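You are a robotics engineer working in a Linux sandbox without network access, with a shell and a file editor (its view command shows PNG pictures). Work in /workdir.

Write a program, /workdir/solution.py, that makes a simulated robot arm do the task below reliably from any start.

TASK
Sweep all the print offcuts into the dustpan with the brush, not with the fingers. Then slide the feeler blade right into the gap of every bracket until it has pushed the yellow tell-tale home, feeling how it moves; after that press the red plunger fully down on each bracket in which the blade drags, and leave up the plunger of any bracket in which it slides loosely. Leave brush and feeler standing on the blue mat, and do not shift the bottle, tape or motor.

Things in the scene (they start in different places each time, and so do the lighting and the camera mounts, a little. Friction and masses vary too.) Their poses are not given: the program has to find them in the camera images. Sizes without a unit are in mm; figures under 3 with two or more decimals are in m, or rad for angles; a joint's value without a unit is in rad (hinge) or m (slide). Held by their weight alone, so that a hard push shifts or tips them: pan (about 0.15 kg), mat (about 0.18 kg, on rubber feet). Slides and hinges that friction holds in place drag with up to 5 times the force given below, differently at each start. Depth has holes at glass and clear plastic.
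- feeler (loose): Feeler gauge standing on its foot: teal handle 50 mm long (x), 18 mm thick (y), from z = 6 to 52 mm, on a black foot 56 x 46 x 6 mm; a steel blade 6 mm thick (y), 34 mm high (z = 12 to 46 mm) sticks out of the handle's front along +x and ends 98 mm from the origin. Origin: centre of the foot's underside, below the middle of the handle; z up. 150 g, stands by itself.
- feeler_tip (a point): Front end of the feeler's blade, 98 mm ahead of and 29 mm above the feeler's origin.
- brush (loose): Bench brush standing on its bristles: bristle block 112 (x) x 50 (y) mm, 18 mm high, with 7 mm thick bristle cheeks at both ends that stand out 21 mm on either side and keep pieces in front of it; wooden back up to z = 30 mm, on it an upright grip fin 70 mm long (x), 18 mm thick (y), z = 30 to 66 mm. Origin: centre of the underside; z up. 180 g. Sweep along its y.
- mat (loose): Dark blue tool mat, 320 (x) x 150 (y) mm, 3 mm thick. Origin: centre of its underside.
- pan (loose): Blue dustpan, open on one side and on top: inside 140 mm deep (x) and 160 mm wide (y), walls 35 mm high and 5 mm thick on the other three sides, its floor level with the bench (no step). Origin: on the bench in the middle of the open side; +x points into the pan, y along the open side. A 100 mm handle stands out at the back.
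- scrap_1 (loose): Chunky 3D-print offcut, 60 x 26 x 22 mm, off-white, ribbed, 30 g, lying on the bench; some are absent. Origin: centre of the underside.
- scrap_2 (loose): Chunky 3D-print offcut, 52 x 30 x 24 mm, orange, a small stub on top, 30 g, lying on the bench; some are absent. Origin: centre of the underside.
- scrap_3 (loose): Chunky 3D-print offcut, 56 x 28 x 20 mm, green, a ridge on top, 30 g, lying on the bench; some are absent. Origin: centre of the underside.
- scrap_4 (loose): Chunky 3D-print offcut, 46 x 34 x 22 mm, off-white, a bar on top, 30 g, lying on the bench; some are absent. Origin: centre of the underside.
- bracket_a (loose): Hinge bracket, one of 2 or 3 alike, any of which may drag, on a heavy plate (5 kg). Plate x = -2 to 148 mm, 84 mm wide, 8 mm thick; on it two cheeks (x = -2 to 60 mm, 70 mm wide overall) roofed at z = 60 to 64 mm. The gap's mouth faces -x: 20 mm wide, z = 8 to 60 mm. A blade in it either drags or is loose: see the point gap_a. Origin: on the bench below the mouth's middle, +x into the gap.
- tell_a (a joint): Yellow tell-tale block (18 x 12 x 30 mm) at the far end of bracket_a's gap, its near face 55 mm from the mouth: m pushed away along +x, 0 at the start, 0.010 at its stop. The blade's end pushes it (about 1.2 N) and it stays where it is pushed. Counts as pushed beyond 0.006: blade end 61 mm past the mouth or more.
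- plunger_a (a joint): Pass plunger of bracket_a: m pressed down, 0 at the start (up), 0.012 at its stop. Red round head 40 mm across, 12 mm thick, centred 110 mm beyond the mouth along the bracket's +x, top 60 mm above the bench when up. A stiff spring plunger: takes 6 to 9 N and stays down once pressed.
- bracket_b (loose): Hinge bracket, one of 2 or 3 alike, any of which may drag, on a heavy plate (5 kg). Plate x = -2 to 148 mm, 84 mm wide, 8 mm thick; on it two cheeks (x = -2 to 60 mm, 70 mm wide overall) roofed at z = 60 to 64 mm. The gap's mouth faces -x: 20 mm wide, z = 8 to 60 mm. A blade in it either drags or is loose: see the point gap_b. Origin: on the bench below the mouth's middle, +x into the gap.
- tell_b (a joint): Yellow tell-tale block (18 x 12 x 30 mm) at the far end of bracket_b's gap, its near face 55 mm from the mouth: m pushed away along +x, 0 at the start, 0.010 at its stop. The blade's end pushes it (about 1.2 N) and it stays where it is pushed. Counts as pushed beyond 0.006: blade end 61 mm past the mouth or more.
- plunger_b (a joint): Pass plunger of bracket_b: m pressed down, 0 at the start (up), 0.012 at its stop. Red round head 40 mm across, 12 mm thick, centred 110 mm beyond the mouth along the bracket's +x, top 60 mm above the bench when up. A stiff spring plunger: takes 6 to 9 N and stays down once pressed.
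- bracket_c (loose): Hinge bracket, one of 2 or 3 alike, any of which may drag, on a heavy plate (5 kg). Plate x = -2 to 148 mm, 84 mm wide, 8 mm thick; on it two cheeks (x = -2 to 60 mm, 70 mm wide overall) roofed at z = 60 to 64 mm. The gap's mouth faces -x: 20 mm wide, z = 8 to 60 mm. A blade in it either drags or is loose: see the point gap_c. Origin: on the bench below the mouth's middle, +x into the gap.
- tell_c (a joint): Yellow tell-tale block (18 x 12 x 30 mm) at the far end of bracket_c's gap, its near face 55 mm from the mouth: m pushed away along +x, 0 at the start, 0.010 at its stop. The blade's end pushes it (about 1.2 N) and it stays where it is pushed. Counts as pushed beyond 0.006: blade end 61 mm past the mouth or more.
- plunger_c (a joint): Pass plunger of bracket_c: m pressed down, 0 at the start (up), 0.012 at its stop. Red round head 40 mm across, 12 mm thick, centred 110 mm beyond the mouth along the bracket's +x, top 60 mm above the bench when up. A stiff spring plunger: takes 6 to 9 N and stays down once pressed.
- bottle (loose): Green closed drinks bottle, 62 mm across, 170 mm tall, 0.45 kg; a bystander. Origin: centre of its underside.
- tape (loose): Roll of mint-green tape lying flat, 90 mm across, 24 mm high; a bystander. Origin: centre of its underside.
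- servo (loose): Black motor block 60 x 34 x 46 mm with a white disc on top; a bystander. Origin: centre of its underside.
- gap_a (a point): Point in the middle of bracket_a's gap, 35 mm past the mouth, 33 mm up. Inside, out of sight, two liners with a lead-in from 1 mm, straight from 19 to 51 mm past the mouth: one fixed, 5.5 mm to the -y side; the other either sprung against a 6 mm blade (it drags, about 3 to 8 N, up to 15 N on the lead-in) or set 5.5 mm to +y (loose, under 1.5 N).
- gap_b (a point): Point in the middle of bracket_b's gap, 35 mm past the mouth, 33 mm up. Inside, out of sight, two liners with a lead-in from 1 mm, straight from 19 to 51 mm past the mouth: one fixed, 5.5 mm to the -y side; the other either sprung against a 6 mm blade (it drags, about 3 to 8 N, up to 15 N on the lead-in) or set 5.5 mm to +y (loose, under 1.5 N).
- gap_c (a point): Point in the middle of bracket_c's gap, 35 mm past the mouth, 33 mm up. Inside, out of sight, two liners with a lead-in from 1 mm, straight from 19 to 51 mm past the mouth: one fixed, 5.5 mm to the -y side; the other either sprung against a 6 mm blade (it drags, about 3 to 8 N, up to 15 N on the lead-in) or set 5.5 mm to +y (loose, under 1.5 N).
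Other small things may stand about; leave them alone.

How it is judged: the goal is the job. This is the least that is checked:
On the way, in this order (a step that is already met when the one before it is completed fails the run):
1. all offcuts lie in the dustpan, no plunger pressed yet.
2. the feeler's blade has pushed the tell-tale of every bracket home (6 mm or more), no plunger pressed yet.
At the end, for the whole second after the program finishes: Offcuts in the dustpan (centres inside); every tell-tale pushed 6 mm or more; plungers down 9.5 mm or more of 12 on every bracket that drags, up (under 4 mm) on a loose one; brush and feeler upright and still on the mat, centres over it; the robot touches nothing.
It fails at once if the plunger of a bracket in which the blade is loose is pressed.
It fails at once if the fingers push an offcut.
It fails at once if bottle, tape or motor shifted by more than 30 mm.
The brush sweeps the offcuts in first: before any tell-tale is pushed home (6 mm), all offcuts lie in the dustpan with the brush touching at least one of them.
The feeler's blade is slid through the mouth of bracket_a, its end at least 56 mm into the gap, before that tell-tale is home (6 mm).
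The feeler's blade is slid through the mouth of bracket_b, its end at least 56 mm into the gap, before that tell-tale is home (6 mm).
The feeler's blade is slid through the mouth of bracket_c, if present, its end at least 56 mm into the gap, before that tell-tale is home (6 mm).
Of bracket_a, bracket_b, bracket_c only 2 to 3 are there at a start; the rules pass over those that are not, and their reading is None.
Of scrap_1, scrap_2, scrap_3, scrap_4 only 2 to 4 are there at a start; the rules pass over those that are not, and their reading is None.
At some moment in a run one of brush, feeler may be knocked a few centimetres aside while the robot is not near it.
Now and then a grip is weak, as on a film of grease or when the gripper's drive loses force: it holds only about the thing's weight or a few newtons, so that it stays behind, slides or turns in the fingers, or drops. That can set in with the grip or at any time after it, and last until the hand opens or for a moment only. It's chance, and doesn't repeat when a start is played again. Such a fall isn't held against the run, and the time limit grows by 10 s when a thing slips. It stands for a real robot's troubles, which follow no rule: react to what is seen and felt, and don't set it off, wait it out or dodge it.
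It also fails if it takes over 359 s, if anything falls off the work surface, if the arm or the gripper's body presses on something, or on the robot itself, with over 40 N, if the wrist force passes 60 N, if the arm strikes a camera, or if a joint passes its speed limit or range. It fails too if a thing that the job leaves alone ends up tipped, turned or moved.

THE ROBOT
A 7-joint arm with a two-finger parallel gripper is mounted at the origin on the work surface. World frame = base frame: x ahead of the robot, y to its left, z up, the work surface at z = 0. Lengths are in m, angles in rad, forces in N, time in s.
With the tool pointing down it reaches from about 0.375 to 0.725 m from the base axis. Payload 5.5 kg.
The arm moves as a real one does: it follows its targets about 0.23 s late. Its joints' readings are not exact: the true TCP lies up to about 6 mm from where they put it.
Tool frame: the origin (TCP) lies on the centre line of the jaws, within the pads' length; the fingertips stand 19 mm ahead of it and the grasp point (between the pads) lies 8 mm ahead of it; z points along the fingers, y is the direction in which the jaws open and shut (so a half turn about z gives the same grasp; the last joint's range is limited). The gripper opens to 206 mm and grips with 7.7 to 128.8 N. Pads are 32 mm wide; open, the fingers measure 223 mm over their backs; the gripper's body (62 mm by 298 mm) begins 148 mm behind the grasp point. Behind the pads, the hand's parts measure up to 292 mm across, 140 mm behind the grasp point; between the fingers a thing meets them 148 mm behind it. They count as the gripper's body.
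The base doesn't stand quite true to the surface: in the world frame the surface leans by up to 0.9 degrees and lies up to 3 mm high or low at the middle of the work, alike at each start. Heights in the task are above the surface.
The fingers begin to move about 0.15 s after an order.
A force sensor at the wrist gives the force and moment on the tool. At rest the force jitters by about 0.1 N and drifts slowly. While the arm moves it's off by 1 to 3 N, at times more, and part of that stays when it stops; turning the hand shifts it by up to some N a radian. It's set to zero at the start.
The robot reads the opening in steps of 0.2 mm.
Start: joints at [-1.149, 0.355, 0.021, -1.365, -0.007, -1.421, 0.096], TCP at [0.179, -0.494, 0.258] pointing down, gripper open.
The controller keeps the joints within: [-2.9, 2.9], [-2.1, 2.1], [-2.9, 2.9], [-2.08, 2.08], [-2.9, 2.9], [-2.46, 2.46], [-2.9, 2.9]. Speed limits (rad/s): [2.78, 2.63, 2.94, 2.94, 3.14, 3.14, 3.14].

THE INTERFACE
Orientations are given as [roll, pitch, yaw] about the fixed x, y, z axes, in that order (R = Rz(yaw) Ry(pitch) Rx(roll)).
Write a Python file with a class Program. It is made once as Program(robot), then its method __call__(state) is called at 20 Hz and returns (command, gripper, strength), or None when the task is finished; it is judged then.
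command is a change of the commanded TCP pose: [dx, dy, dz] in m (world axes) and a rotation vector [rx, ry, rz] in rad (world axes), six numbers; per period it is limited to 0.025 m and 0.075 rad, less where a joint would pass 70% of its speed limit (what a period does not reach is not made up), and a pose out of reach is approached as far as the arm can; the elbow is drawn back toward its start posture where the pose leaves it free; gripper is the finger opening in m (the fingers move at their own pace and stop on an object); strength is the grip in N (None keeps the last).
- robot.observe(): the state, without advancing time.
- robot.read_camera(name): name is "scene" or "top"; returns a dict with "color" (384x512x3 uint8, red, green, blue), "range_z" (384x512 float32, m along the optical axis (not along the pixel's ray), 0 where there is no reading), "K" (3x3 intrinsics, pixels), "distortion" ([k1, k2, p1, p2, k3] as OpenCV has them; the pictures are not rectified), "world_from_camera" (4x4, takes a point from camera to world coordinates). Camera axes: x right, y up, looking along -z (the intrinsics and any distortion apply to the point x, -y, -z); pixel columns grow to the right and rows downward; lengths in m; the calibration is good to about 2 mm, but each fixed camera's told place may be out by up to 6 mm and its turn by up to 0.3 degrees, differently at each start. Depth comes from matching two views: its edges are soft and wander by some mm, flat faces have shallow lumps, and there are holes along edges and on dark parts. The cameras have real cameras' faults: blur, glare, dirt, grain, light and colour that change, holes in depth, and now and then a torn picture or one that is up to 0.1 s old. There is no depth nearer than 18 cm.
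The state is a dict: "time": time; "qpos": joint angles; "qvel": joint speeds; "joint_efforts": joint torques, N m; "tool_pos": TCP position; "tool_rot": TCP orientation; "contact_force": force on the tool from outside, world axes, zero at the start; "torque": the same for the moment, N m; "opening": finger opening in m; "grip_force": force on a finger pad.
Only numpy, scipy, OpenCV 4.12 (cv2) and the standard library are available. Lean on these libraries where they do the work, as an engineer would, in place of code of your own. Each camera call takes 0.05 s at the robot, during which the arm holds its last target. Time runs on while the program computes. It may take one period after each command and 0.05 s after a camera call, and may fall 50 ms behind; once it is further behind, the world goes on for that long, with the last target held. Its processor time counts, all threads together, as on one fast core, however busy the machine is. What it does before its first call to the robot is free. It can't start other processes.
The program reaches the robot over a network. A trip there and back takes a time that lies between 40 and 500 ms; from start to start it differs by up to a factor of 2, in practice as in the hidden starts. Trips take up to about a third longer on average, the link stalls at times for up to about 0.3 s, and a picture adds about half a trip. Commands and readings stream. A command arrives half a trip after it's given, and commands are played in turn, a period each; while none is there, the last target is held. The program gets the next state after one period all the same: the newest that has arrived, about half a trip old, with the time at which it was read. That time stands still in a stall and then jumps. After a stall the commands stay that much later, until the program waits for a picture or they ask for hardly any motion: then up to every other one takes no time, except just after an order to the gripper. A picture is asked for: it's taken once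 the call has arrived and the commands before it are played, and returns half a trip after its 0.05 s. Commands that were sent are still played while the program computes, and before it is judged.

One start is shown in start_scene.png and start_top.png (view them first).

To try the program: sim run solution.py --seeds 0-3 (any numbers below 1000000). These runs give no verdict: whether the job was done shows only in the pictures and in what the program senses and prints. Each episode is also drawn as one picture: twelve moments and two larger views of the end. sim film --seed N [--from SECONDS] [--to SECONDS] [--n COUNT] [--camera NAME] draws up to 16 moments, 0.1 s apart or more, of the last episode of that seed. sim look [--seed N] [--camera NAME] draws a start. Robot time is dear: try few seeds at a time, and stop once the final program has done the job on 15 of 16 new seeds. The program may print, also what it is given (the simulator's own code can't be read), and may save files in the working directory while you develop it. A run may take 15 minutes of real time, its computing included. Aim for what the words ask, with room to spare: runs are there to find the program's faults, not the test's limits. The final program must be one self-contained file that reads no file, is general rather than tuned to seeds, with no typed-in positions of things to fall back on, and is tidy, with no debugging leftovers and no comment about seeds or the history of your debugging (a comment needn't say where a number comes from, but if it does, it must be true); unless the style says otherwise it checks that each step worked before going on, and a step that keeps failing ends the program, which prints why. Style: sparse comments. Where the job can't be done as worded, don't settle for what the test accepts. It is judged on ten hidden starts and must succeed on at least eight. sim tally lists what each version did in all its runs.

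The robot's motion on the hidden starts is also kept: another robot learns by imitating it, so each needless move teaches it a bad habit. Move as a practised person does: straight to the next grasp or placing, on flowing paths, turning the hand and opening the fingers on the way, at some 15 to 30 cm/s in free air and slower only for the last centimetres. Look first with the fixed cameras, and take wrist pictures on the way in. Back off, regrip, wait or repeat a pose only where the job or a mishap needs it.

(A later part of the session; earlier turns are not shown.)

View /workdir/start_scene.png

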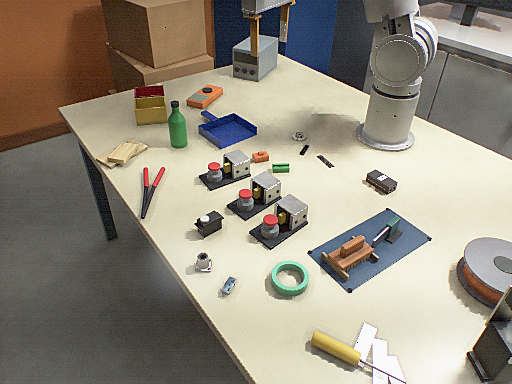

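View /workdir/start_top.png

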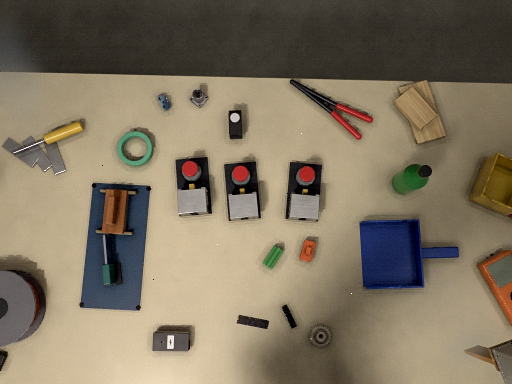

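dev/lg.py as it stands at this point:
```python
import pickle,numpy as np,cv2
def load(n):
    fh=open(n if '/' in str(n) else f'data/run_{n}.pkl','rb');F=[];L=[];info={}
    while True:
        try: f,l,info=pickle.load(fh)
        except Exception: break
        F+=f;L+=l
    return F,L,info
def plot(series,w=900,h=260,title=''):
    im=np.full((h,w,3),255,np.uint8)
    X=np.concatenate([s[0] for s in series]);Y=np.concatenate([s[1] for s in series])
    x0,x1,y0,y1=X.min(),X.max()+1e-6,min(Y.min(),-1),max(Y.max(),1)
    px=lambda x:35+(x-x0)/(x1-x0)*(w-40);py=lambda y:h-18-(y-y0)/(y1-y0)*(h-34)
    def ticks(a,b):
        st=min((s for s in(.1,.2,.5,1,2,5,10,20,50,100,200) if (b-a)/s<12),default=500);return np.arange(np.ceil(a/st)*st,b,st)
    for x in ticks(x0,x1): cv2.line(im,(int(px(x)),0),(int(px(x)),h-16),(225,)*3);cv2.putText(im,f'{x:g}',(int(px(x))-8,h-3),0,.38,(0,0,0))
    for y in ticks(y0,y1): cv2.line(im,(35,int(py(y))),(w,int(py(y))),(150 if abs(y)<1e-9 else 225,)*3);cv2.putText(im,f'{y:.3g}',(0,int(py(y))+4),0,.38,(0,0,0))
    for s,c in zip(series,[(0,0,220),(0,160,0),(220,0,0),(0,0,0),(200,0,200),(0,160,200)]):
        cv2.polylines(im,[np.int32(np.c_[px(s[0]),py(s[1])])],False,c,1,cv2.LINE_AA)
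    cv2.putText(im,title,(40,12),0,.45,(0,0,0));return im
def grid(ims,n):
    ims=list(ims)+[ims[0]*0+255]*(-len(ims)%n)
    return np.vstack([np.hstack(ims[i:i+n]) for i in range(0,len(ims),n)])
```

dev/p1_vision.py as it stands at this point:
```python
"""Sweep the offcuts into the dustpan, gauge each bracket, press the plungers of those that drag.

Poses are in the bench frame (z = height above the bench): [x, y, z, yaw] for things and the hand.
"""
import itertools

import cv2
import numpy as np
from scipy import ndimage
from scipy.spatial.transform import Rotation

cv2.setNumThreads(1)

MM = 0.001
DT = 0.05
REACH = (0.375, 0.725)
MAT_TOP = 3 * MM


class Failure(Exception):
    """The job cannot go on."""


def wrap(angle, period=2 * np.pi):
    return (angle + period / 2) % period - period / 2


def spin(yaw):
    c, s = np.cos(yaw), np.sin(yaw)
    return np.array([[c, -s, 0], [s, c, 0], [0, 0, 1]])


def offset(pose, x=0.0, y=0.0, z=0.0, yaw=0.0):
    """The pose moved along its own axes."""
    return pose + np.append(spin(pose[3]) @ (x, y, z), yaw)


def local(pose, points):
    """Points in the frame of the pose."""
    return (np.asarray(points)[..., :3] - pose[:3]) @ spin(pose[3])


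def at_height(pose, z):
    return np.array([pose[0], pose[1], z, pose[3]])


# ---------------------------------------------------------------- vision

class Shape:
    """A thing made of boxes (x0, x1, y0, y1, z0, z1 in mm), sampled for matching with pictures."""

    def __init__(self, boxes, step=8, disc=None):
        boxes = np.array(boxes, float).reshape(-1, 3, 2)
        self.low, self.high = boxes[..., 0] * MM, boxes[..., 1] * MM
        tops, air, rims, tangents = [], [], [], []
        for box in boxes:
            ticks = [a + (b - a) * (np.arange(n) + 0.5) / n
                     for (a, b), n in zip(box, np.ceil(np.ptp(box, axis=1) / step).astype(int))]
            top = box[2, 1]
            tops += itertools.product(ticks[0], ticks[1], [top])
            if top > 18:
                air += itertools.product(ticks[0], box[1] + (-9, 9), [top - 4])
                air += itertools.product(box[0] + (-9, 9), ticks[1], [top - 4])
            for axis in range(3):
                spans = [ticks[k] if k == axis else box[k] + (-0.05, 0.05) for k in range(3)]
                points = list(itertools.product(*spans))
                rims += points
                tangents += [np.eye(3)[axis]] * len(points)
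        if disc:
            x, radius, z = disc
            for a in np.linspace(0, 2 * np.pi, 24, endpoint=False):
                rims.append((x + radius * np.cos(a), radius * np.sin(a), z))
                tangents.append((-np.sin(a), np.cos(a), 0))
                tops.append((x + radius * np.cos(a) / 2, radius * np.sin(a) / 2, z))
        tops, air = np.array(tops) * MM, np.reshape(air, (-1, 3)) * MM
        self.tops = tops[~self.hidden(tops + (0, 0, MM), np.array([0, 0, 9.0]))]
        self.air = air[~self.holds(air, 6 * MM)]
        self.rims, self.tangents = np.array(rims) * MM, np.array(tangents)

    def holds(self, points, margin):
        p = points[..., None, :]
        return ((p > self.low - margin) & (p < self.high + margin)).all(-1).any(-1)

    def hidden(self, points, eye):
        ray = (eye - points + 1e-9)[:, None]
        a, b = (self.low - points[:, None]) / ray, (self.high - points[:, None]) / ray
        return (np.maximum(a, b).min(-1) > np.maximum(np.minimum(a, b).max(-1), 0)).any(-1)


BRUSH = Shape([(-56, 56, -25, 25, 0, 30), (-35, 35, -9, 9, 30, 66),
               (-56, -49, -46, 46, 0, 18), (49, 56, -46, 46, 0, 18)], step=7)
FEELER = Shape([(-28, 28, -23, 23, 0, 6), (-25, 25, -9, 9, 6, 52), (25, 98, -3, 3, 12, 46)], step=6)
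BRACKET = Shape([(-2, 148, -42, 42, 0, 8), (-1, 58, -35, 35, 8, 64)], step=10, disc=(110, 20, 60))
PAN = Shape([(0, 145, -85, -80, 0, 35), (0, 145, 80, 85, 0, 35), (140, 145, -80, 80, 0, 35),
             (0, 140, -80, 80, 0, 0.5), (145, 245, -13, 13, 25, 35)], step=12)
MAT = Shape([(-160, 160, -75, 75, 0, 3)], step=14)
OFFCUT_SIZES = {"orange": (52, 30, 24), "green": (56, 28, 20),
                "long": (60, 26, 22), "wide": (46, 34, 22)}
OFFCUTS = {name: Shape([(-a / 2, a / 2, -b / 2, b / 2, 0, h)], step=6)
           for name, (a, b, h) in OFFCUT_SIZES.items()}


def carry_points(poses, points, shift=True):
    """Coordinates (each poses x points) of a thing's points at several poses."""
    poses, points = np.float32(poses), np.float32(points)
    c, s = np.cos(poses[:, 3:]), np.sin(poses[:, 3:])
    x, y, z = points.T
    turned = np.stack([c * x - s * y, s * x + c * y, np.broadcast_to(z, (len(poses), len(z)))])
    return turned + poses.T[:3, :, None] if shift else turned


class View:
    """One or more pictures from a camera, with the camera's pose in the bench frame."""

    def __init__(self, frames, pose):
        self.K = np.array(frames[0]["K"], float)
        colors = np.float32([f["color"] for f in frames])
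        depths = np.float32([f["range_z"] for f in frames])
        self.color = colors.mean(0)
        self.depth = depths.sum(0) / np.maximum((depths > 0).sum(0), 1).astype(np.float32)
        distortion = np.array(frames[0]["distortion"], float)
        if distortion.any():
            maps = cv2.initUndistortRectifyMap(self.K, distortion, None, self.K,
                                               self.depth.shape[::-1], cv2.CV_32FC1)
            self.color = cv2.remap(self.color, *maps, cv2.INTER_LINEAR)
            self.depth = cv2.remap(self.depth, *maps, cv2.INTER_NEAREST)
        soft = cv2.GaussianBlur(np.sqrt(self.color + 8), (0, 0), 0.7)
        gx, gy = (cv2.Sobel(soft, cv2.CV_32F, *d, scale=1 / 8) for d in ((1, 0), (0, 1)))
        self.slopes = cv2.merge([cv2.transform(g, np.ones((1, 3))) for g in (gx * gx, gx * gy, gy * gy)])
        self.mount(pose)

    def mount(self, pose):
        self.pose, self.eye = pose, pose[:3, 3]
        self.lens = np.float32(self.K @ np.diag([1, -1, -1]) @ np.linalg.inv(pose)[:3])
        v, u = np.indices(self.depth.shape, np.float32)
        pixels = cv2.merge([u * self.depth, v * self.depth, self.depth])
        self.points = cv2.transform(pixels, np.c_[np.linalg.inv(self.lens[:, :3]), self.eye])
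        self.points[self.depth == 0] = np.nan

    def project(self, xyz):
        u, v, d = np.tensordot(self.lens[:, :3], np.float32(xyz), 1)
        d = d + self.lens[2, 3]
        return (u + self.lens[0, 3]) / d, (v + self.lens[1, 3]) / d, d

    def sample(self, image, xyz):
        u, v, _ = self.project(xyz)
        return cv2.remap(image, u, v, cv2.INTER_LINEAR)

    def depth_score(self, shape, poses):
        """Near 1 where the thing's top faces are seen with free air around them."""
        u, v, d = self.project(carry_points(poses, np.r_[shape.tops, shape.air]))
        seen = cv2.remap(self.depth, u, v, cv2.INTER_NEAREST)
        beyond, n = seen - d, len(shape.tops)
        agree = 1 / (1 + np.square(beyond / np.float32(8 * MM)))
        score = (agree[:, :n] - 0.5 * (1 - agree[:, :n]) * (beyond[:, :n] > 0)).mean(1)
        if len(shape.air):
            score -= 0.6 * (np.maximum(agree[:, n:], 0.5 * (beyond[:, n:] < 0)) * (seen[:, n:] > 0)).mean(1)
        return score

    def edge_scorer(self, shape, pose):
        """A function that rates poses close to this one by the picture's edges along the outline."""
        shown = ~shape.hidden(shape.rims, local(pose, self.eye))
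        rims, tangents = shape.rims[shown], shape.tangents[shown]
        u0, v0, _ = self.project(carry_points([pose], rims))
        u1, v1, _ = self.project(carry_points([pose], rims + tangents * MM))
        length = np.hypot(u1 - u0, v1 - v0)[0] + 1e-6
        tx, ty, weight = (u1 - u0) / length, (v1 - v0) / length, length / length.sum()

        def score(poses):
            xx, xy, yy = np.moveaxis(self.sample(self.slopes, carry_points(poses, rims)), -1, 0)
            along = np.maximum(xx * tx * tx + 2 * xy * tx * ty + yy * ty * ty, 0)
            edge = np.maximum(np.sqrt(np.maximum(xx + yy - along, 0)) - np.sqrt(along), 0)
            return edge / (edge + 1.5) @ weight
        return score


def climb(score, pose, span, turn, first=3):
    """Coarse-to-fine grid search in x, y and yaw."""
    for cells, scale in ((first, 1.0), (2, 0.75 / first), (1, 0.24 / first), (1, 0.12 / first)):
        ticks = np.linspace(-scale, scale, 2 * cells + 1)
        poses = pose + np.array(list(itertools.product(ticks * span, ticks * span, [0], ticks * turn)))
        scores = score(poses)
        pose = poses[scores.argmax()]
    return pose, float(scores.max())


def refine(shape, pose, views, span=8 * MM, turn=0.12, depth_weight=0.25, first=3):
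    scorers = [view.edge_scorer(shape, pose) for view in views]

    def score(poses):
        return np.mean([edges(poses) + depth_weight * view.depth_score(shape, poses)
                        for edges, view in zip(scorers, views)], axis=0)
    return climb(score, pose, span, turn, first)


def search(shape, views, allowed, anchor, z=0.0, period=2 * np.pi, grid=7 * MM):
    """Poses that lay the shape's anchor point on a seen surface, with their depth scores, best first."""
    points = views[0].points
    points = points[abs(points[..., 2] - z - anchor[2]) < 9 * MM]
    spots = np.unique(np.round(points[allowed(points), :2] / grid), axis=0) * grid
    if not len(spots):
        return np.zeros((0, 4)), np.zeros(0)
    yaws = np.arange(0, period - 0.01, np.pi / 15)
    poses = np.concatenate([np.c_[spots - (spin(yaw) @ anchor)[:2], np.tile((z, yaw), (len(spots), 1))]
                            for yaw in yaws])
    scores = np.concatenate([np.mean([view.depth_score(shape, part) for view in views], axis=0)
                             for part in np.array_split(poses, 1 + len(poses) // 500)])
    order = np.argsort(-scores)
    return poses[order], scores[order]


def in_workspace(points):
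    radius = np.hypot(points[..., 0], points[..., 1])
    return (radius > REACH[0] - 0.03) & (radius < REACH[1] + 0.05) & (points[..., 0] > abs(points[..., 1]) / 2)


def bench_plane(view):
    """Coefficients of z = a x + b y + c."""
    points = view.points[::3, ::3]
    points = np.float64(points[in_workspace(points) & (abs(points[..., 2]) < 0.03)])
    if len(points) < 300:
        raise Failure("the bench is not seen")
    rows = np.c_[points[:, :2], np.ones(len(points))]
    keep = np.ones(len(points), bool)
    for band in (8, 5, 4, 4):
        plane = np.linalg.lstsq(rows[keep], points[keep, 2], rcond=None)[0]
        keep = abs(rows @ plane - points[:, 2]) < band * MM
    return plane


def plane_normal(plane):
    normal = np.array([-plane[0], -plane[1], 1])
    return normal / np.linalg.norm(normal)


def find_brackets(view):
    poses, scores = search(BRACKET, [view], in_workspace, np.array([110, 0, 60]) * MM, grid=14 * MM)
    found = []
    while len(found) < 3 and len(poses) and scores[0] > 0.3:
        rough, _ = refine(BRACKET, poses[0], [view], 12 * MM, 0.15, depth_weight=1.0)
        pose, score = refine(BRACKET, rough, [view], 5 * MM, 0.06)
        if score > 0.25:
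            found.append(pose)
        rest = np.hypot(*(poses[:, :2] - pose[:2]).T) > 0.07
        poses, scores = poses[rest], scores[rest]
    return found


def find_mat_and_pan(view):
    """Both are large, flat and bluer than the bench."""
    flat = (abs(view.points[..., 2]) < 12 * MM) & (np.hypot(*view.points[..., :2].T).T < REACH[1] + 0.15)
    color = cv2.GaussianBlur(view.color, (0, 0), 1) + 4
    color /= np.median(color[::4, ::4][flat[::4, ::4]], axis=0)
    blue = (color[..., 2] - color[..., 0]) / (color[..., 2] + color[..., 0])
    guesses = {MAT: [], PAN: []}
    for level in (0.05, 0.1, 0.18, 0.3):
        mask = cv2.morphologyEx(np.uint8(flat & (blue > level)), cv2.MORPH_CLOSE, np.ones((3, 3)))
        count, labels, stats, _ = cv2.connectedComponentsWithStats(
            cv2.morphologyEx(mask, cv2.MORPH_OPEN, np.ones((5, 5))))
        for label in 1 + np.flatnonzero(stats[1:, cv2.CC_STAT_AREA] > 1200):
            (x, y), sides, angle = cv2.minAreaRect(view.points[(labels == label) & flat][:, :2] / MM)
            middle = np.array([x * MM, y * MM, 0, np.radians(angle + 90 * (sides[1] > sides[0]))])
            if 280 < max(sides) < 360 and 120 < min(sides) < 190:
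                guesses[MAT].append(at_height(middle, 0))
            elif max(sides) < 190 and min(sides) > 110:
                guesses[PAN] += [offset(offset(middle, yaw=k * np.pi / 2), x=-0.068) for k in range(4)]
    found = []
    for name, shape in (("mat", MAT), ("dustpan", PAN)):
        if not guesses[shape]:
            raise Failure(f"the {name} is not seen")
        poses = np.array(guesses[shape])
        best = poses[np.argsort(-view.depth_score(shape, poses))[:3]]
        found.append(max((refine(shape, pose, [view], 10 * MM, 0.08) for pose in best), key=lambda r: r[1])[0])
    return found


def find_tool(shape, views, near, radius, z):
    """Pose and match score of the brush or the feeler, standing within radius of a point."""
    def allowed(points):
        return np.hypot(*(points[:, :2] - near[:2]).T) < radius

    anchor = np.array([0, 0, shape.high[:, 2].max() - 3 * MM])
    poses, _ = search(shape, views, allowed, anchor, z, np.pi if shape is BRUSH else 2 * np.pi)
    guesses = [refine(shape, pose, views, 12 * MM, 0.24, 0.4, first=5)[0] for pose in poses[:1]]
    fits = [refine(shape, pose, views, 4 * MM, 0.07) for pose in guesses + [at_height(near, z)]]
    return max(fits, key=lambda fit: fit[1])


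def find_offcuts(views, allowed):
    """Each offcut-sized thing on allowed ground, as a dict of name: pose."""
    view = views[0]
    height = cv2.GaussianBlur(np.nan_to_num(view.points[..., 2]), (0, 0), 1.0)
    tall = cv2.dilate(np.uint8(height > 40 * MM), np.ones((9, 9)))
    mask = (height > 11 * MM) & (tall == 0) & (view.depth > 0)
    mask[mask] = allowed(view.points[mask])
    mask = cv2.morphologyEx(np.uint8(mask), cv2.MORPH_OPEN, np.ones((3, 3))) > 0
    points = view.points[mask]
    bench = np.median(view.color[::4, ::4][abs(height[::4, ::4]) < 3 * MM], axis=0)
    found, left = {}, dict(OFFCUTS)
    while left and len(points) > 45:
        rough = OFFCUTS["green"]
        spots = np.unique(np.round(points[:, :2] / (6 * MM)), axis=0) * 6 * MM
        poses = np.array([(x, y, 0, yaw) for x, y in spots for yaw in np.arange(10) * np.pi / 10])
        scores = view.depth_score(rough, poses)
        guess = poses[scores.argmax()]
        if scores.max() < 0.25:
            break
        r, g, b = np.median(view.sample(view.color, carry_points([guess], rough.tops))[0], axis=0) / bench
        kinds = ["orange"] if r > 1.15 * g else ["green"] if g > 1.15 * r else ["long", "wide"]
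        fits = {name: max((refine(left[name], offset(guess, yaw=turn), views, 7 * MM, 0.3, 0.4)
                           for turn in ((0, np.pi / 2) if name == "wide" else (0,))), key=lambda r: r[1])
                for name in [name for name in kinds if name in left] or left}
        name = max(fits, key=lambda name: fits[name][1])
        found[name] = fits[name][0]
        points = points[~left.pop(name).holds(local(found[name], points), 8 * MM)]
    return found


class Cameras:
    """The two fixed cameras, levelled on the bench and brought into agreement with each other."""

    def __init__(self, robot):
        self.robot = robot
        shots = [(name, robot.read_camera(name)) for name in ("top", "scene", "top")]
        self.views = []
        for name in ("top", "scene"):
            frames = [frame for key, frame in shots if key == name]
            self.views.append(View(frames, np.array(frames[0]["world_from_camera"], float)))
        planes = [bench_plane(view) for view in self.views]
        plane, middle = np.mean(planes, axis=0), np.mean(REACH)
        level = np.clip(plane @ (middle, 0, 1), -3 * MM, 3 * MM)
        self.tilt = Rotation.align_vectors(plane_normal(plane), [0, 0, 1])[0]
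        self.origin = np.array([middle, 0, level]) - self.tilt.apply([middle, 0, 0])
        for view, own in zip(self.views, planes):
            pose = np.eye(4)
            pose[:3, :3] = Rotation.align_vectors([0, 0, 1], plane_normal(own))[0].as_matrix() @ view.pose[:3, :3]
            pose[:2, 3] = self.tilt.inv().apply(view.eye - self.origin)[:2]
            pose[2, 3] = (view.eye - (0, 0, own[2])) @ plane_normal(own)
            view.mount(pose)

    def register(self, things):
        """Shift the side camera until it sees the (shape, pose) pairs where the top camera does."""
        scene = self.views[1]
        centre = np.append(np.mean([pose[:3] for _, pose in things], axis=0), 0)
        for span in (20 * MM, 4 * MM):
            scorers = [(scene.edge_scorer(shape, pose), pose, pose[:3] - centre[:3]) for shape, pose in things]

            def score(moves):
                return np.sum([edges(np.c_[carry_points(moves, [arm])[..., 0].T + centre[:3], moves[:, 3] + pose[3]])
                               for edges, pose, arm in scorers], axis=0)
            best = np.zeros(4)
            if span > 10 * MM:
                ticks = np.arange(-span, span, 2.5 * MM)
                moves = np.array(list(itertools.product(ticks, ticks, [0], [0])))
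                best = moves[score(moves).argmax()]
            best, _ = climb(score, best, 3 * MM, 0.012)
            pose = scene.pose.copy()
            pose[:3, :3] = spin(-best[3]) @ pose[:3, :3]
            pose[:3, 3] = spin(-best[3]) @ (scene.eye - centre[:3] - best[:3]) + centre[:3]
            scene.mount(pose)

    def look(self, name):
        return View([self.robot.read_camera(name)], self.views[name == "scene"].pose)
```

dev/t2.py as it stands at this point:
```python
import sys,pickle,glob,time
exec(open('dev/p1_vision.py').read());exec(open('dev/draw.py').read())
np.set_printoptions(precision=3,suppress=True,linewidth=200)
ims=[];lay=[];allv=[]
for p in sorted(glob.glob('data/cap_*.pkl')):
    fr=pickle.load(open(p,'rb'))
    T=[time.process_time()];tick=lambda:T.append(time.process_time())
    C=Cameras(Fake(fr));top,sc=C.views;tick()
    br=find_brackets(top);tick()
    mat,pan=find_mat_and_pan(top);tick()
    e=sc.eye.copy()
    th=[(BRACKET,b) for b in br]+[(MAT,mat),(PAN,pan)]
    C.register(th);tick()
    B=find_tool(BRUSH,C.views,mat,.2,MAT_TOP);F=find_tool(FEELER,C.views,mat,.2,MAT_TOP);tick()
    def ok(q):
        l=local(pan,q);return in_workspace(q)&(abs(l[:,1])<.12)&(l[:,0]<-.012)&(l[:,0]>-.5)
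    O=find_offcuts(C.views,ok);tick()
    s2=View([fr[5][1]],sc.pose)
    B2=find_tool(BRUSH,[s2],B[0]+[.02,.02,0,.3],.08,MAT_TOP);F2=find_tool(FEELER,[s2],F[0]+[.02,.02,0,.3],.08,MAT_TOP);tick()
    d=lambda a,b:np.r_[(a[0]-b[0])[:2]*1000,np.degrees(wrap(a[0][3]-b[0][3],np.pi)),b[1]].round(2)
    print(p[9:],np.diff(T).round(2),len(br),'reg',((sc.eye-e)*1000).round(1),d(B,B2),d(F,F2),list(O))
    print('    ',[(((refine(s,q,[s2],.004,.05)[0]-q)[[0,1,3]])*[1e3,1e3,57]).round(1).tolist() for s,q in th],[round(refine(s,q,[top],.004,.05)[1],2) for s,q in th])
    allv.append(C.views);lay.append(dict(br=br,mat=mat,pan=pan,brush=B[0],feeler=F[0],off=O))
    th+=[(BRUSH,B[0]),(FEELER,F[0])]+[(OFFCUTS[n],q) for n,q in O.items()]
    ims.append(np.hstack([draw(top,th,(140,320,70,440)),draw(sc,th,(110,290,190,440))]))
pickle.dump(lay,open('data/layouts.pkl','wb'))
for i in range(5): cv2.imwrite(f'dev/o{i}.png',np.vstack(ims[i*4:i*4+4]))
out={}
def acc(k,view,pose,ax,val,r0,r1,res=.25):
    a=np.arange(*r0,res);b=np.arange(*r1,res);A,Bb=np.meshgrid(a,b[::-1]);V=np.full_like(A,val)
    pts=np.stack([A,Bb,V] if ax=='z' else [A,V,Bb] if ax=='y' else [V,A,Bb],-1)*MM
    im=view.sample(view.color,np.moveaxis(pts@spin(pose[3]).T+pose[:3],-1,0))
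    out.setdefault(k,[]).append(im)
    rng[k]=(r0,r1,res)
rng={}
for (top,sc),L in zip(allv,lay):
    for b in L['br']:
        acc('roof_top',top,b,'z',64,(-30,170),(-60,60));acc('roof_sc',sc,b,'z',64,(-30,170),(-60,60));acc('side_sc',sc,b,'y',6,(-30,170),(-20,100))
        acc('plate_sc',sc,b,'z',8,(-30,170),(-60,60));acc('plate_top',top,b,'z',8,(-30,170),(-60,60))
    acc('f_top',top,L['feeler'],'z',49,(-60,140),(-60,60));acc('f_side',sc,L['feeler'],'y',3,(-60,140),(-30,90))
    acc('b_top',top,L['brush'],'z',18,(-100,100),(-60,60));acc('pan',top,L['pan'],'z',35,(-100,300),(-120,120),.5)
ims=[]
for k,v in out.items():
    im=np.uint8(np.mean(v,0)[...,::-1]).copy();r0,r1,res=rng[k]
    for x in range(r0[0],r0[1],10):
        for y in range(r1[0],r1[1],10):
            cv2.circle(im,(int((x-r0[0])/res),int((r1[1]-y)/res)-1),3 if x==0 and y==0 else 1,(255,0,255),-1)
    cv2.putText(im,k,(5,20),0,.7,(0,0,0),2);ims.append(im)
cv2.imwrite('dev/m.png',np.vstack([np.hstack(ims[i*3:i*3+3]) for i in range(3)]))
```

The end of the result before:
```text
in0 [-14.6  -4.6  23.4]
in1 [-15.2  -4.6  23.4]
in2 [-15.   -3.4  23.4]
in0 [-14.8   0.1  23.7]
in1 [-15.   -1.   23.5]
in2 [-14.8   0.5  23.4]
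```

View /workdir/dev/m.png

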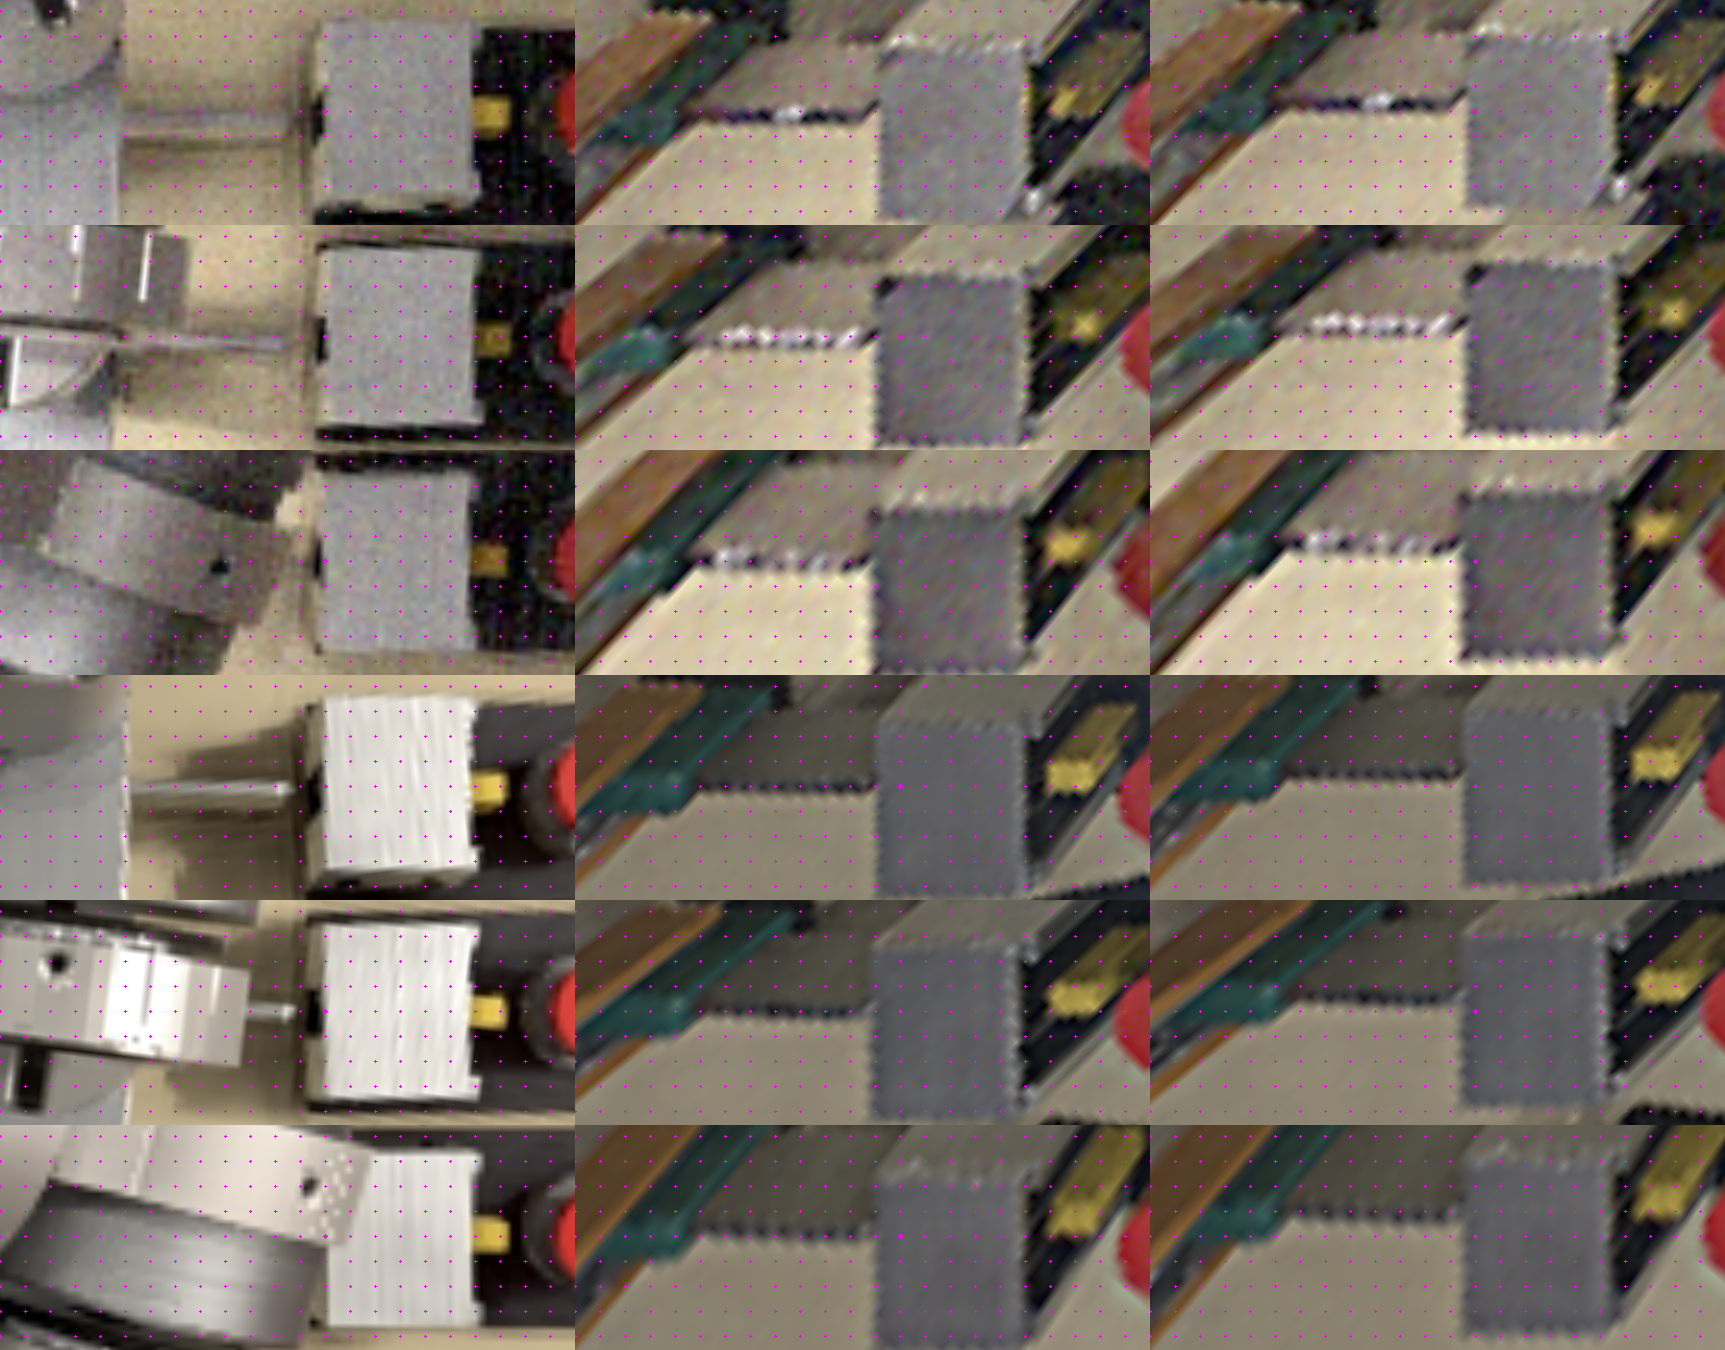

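```bash
cd /workdir; cat > dev/p2_sweep.py <<'E'


# ---------------------------------------------------------------- choosing a stroke of the brush

CORNERS = np.array([1 + 1j, 1 - 1j, -1 - 1j, -1 + 1j])
PLAN_STEP = 3 * MM
PLANAR = [0, 1, 3]


def footprint(shape, boxes):
    """(centre, half size) of some of the shape's boxes, as complex numbers."""
    low, high = (corner[boxes, :2] @ (1, 1j) for corner in (shape.low, shape.high))
    return list(zip((low + high) / 2, (high - low) / 2))


def simulate(strokes, offcuts, pan, brackets, rng):
    """Quasi-static pushing. Gives the final [x, y, yaw] of the offcuts and the pan for each stroke.

    Every stroke is played with its own errors of position and its own friction.
    """
    runs, n = len(strokes), len(offcuts)
    parts = [footprint(OFFCUTS[name], [0]) for name in offcuts]
    parts += [footprint(PAN, [0, 1, 2]), footprint(BRUSH, [0, 2, 3])] + [footprint(BRACKET, [0])] * len(brackets)
    owner = np.repeat(np.arange(len(parts)), [len(part) for part in parts])
    centre, half = np.transpose(sum(parts, []))
    corners = centre[:, None] + half.real[:, None] * CORNERS.real + 1j * half.imag[:, None] * CORNERS.imag
    radius = np.r_[0.85 * abs(half[:n]), np.full(len(parts) - n, 0.15)]
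    ease = np.r_[np.ones(n), 0.1, np.zeros(1 + len(brackets))]
    mobility = np.tile(np.c_[ease, ease, ease / radius ** 2].ravel(), runs)
    first, second = np.array([pair for pair in itertools.permutations(range(len(owner)), 2) if min(pair) < n]).T
    state = np.tile(np.array([*offcuts.values(), pan, pan, *brackets])[:, PLANAR], (runs, 1, 1))
    state[:, :n] += rng.normal(size=(runs, n, 3)) * (1.2 * MM, 1.2 * MM, 0.05)
    strokes = strokes + rng.normal(size=(runs, 1, 3)) * (2 * MM, 2 * MM, 0.01)
    friction = rng.uniform(0.35, 0.9, runs)
    memory = np.zeros((2, runs, len(first), 4))
    for here, there in itertools.pairwise(np.moveaxis(strokes, 1, 0)):
        state[:, n + 1] = here
        place, turn = (state[..., 0] + 1j * state[..., 1])[:, owner], np.exp(1j * state[..., 2])[:, owner]
        middle = place + turn * centre
        apart = (middle[:, first] - middle[:, second]) / turn[:, second]
        span = abs(half[first]) + 2 * PLAN_STEP
        run, pair = np.nonzero((abs(apart.real) < half[second].real + span) & (abs(apart.imag) < half[second].imag + span))
        a, b = first[pair], second[pair]
        points = place[run, a, None] + turn[run, a, None] * corners[a]
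        seen = (points - middle[run, b, None]) / turn[run, b, None]
        gap_x, gap_y = abs(seen.real) - half[b, None].real, abs(seen.imag) - half[b, None].imag
        row, corner = touch = np.nonzero((np.maximum(gap_x, gap_y) < 1.5 * PLAN_STEP) & (np.minimum(gap_x, gap_y) < 0))
        if not len(row):
            continue
        run, pair, a, b, points, seen = run[row], pair[row], a[row], b[row], points[touch], seen[touch]
        gap = np.maximum(gap_x, gap_y)[touch]
        normal = turn[run, b] * np.where(gap_x[touch] > gap_y[touch], np.sign(seen.real), 1j * np.sign(seen.imag))
        axes = np.stack([normal, 1j * normal])
        rates = np.stack([sign * rate for box, sign in ((a, 1), (b, -1))
                          for rate in (axes.real, axes.imag, (axes * np.conj(points - place[run, box])).imag)], -1)
        columns = np.stack([3 * (run * len(parts) + owner[box]) + k for box in (a, b) for k in range(3)], -1)
        jacobian = sparse.csr_array((rates.ravel(), np.tile(columns.ravel(), 2), 6 * np.arange(2 * len(row) + 1)),
                                    shape=(2 * len(row), state.size))
        reaction = jacobian.T
        gain = 0.4 / (rates ** 2 * mobility[columns]).sum(-1)
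        drive = np.zeros_like(state)
        drive[:, n + 1] = there - here
        closing = (jacobian @ drive.ravel()).reshape(2, -1)
        closing[0] += np.maximum(gap, gap / 2)
        push = memory[:, run, pair, corner]
        for _ in range(14):
            push -= gain * (closing + (jacobian @ (mobility * (reaction @ push.ravel()))).reshape(2, -1))
            push[0] = np.maximum(push[0], 0)
            push[1] = np.clip(push[1], -friction[run] * push[0], friction[run] * push[0])
        memory[:] = 0
        memory[:, run, pair, corner] = push
        state += (mobility * (reaction @ push.ravel())).reshape(state.shape)
    return state[:, :n], state[:, n]
E
sed -i 's/^from scipy import ndimage/from scipy import sparse/' dev/p1_vision.py
python3 - <<'E'
s=open('/workdir/dev/p1_vision.py').read()
a=s.index("def find_offcuts");b=s.index("class Cameras")
s=s[:a]+'''def find_offcuts(views, allowed, names):
    """The offcuts among the names that lie on allowed ground, as a dict of name: pose."""
    view = views[0]
    height = cv2.GaussianBlur(np.nan_to_num(view.points[..., 2]), (0, 0), 1.0)
    tall = cv2.dilate(np.uint8(height > 42 * MM), np.ones((9, 9)))
    mask = (height > 11 * MM) & (tall == 0) & (view.depth > 0)
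    mask[mask] = allowed(view.points[mask])
    points = view.points[cv2.morphologyEx(np.uint8(mask), cv2.MORPH_OPEN, np.ones((3, 3))) > 0]
    found, left = {}, list(names)
    while left and len(points) > 40:
        rough = OFFCUTS["green"]
        spots = np.unique(np.round(points[:, :2] / (5 * MM)), axis=0) * 5 * MM
        poses = np.array([(x, y, 0, yaw) for x, y in spots for yaw in np.arange(10) * np.pi / 10])
        scores = view.depth_score(rough, poses)
        tops = np.moveaxis(carry_points(poses, rough.tops[::3]), 0, -1)
        for name, pose in found.items():
            scores -= 2 * OFFCUTS[name].holds(local(pose, tops), 4 * MM).mean(1)
        guess = poses[scores.argmax()]
        if scores.max() < 0.15:
            break
        red, green, _ = np.median([np.median(v.sample(v.color, carry_points([guess], rough.tops))[0], axis=0)
                                   / v.bench_color() for v in views], axis=0)
        kinds = ["orange"] if red > 1.15 * green else ["green"] if green > 1.15 * red else ["long", "wide"]
        fits = {name: max((refine(OFFCUTS[name], offset(guess, yaw=turn), views, 7 * MM, 0.3, 0.4)
                           for turn in ((0, np.pi / 2) if name == "wide" else (0,))), key=lambda fit: fit[1])
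                for name in [name for name in kinds if name in left] or left}
        name = max(fits, key=lambda name: fits[name][1])
        found[name] = fits[name][0]
        left.remove(name)
        points = points[~OFFCUTS[name].holds(local(found[name], points), 7 * MM)]
    return found


'''+s[b:]
s=s.replace('''    def project(self, xyz):''','''    def bench_color(self):
        points = self.points[::6, ::6]
        return np.median(self.color[::6, ::6][in_workspace(points) & (abs(points[..., 2]) < 4 * MM)], axis=0) + 1

    def project(self, xyz):''')
s=s.replace('''    color = cv2.GaussianBlur(view.color, (0, 0), 1) + 4
    color /= np.median(color[::4, ::4][flat[::4, ::4]], axis=0)
''','''    color = (cv2.GaussianBlur(view.color, (0, 0), 1) + 4) / (view.bench_color() + 3)
''')
open('/workdir/dev/p1_vision.py','w').write(s)
E
sed -i 's/find_offcuts(C.views,ok)/find_offcuts(C.views,ok,OFFCUTS)/' dev/t2.py; python3 dev/t2.py | grep pkl | sed 's/\[0.*\] \[.\(.*\)$/ \1/'
cat > dev/s1.py <<'E'
import sys,pickle,time;sys.path.insert(0,'dev')
from lg import grid
exec(open('dev/p1_vision.py').read());exec(open('dev/p2_sweep.py').read())
np.set_printoptions(precision=2,suppress=True,linewidth=200)
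lay=pickle.load(open('data/layouts.pkl','rb'));rng=np.random.default_rng(0)
def pic(L,q,pp,path=None):
    im=np.full((200,480,3),255,np.uint8)
    def box(sh,idx,p,c):
        for ce,h in footprint(sh,idx):
            z=p[0]+1j*p[1]+np.exp(1j*p[2])*(ce+h.real*CORNERS.real+1j*h.imag*CORNERS.imag)
            cv2.polylines(im,[np.int32(np.c_[(.25-z.imag)*660,(.62-z.real)*660])],True,c,1,cv2.LINE_AA)
    for (n,p0),p in zip(L['off'].items(),q): box(OFFCUTS[n],[0],p0[PLANAR],(170,170,170));box(OFFCUTS[n],[0],p,(0,0,200))
    box(PAN,[0,1,2],L['pan'][PLANAR],(200,200,200));box(PAN,[0,1,2],pp,(200,0,0))
    for b in L['br']: box(BRACKET,[0],b[PLANAR],(0,0,0))
    if path is not None:
        box(BRUSH,[0,2,3],path[0],(0,140,0));box(BRUSH,[0,2,3],path[-1],(0,140,0));cv2.polylines(im,[np.int32(np.c_[(.25-path[:,1])*660,(.62-path[:,0])*660])],False,(0,140,0))
    return im
if __name__=='__main__':
  ims=[]
  for L in lay:
    P=np.array(list(L['off'].values()));pan=L['pan'];pan[3]=wrap(pan[3])
    k=np.array([[P[:,0].mean(),P[:,1].max()+.075,0],[P[:,0].mean(),-.12,0],offset(offset(pan,x=-.02),yaw=np.pi/2)[PLANAR]])
    d=np.r_[0,np.cumsum(np.hypot(*np.diff(k[:,:2],axis=0).T))];s=np.linspace(0,d[-1],int(d[-1]/PLAN_STEP))
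    path=np.transpose([np.interp(s,d,a) for a in k.T]);t=time.process_time()
    q,pp=simulate(np.tile(path,(48,1,1)),L['off'],pan,L['br'],rng)
    z=((q[...,0]+1j*q[...,1])-(pp[:,0]+1j*pp[:,1])[:,None])*np.exp(-1j*pp[:,2:])
    ok=((z.real>.008)&(abs(z.imag)<.08)).all(1);sh=np.hypot(*(pp[:,:2]-pan[:2]).T)
    print(len(P),'ok',ok.mean().round(2),'pan>5mm',(sh>.005).mean().round(2),'max',sh.max().round(3),'t',round(time.process_time()-t,2))
    if len(P)==4: ims+=[pic(L,q[i],pp[i],path) for i in range(4)]
  cv2.imwrite('dev/m.png',grid(ims[:40],4))
E
python3 dev/s1.py
```

View /workdir/dev/m.png

```text
107218257.pkl  long', 'orange', 'wide', 'green']
116310549.pkl  green', 'long']
123610364.pkl  green', 'orange']
129357414.pkl  long', 'orange']
1799222649748.pkl  green', 'long', 'wide']
1799222649881.pkl  green', 'long', 'wide']
1799222649990.pkl  wide', 'orange', 'green']
1799222650603.pkl  long', 'green', 'orange']
54163186.pkl  green', 'orange']
74335687.pkl  long', 'green']
77784240.pkl  orange', 'long', 'green', 'wide']
78156295.pkl  green', 'wide', 'orange']
83227262.pkl  green', 'orange', 'long', 'wide']
84410770.pkl  orange', 'green', 'long', 'wide']
88240180.pkl  green', 'orange']
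89321185.pkl  long', 'green']
89393446.pkl  orange', 'long', 'wide']
90986921.pkl  green', 'long']
92180253.pkl  long', 'orange', 'wide']
96610353.pkl  green', 'long', 'orange', 'wide']
4 ok 0.15 pan>5mm 0.08 max 0.042 t 0.22
2 ok 0.96 pan>5mm 0.15 max 0.012 t 0.08
2 ok 1.0 pan>5mm 0.0 max 0.0 t 0.11
2 ok 1.0 pan>5mm 0.0 max 0.0 t 0.1
3 ok 1.0 pan>5mm 0.0 max 0.0 t 0.15
3 ok 1.0 pan>5mm 0.0 max 0.0 t 0.13
3 ok 0.98 pan>5mm 0.1 max 0.012 t 0.16
3 ok 0.81 pan>5mm 0.02 max 0.007 t 0.13
2 ok 1.0 pan>5mm 0.0 max 0.0 t 0.13
2 ok 1.0 pan>5mm 0.0 max 0.0 t 0.14
4 ok 1.0 pan>5mm 0.02 max 0.006 t 0.18
3 ok 1.0 pan>5mm 0.0 max 0.0 t 0.16
4 ok 1.0 pan>5mm 0.0 max 0.0 t 0.17
4 ok 1.0 pan>5mm 0.0 max 0.004 t 0.17
2 ok 1.0 pan>5mm 0.0 max 0.0 t 0.11
2 ok 1.0 pan>5mm 0.02 max 0.011 t 0.12
3 ok 1.0 pan>5mm 0.0 max 0.0 t 0.12
2 ok 1.0 pan>5mm 0.0 max 0.0 t 0.14
3 ok 1.0 pan>5mm 0.0 max 0.0 t 0.13
4 ok 0.98 pan>5mm 0.12 max 0.024 t 0.18
```

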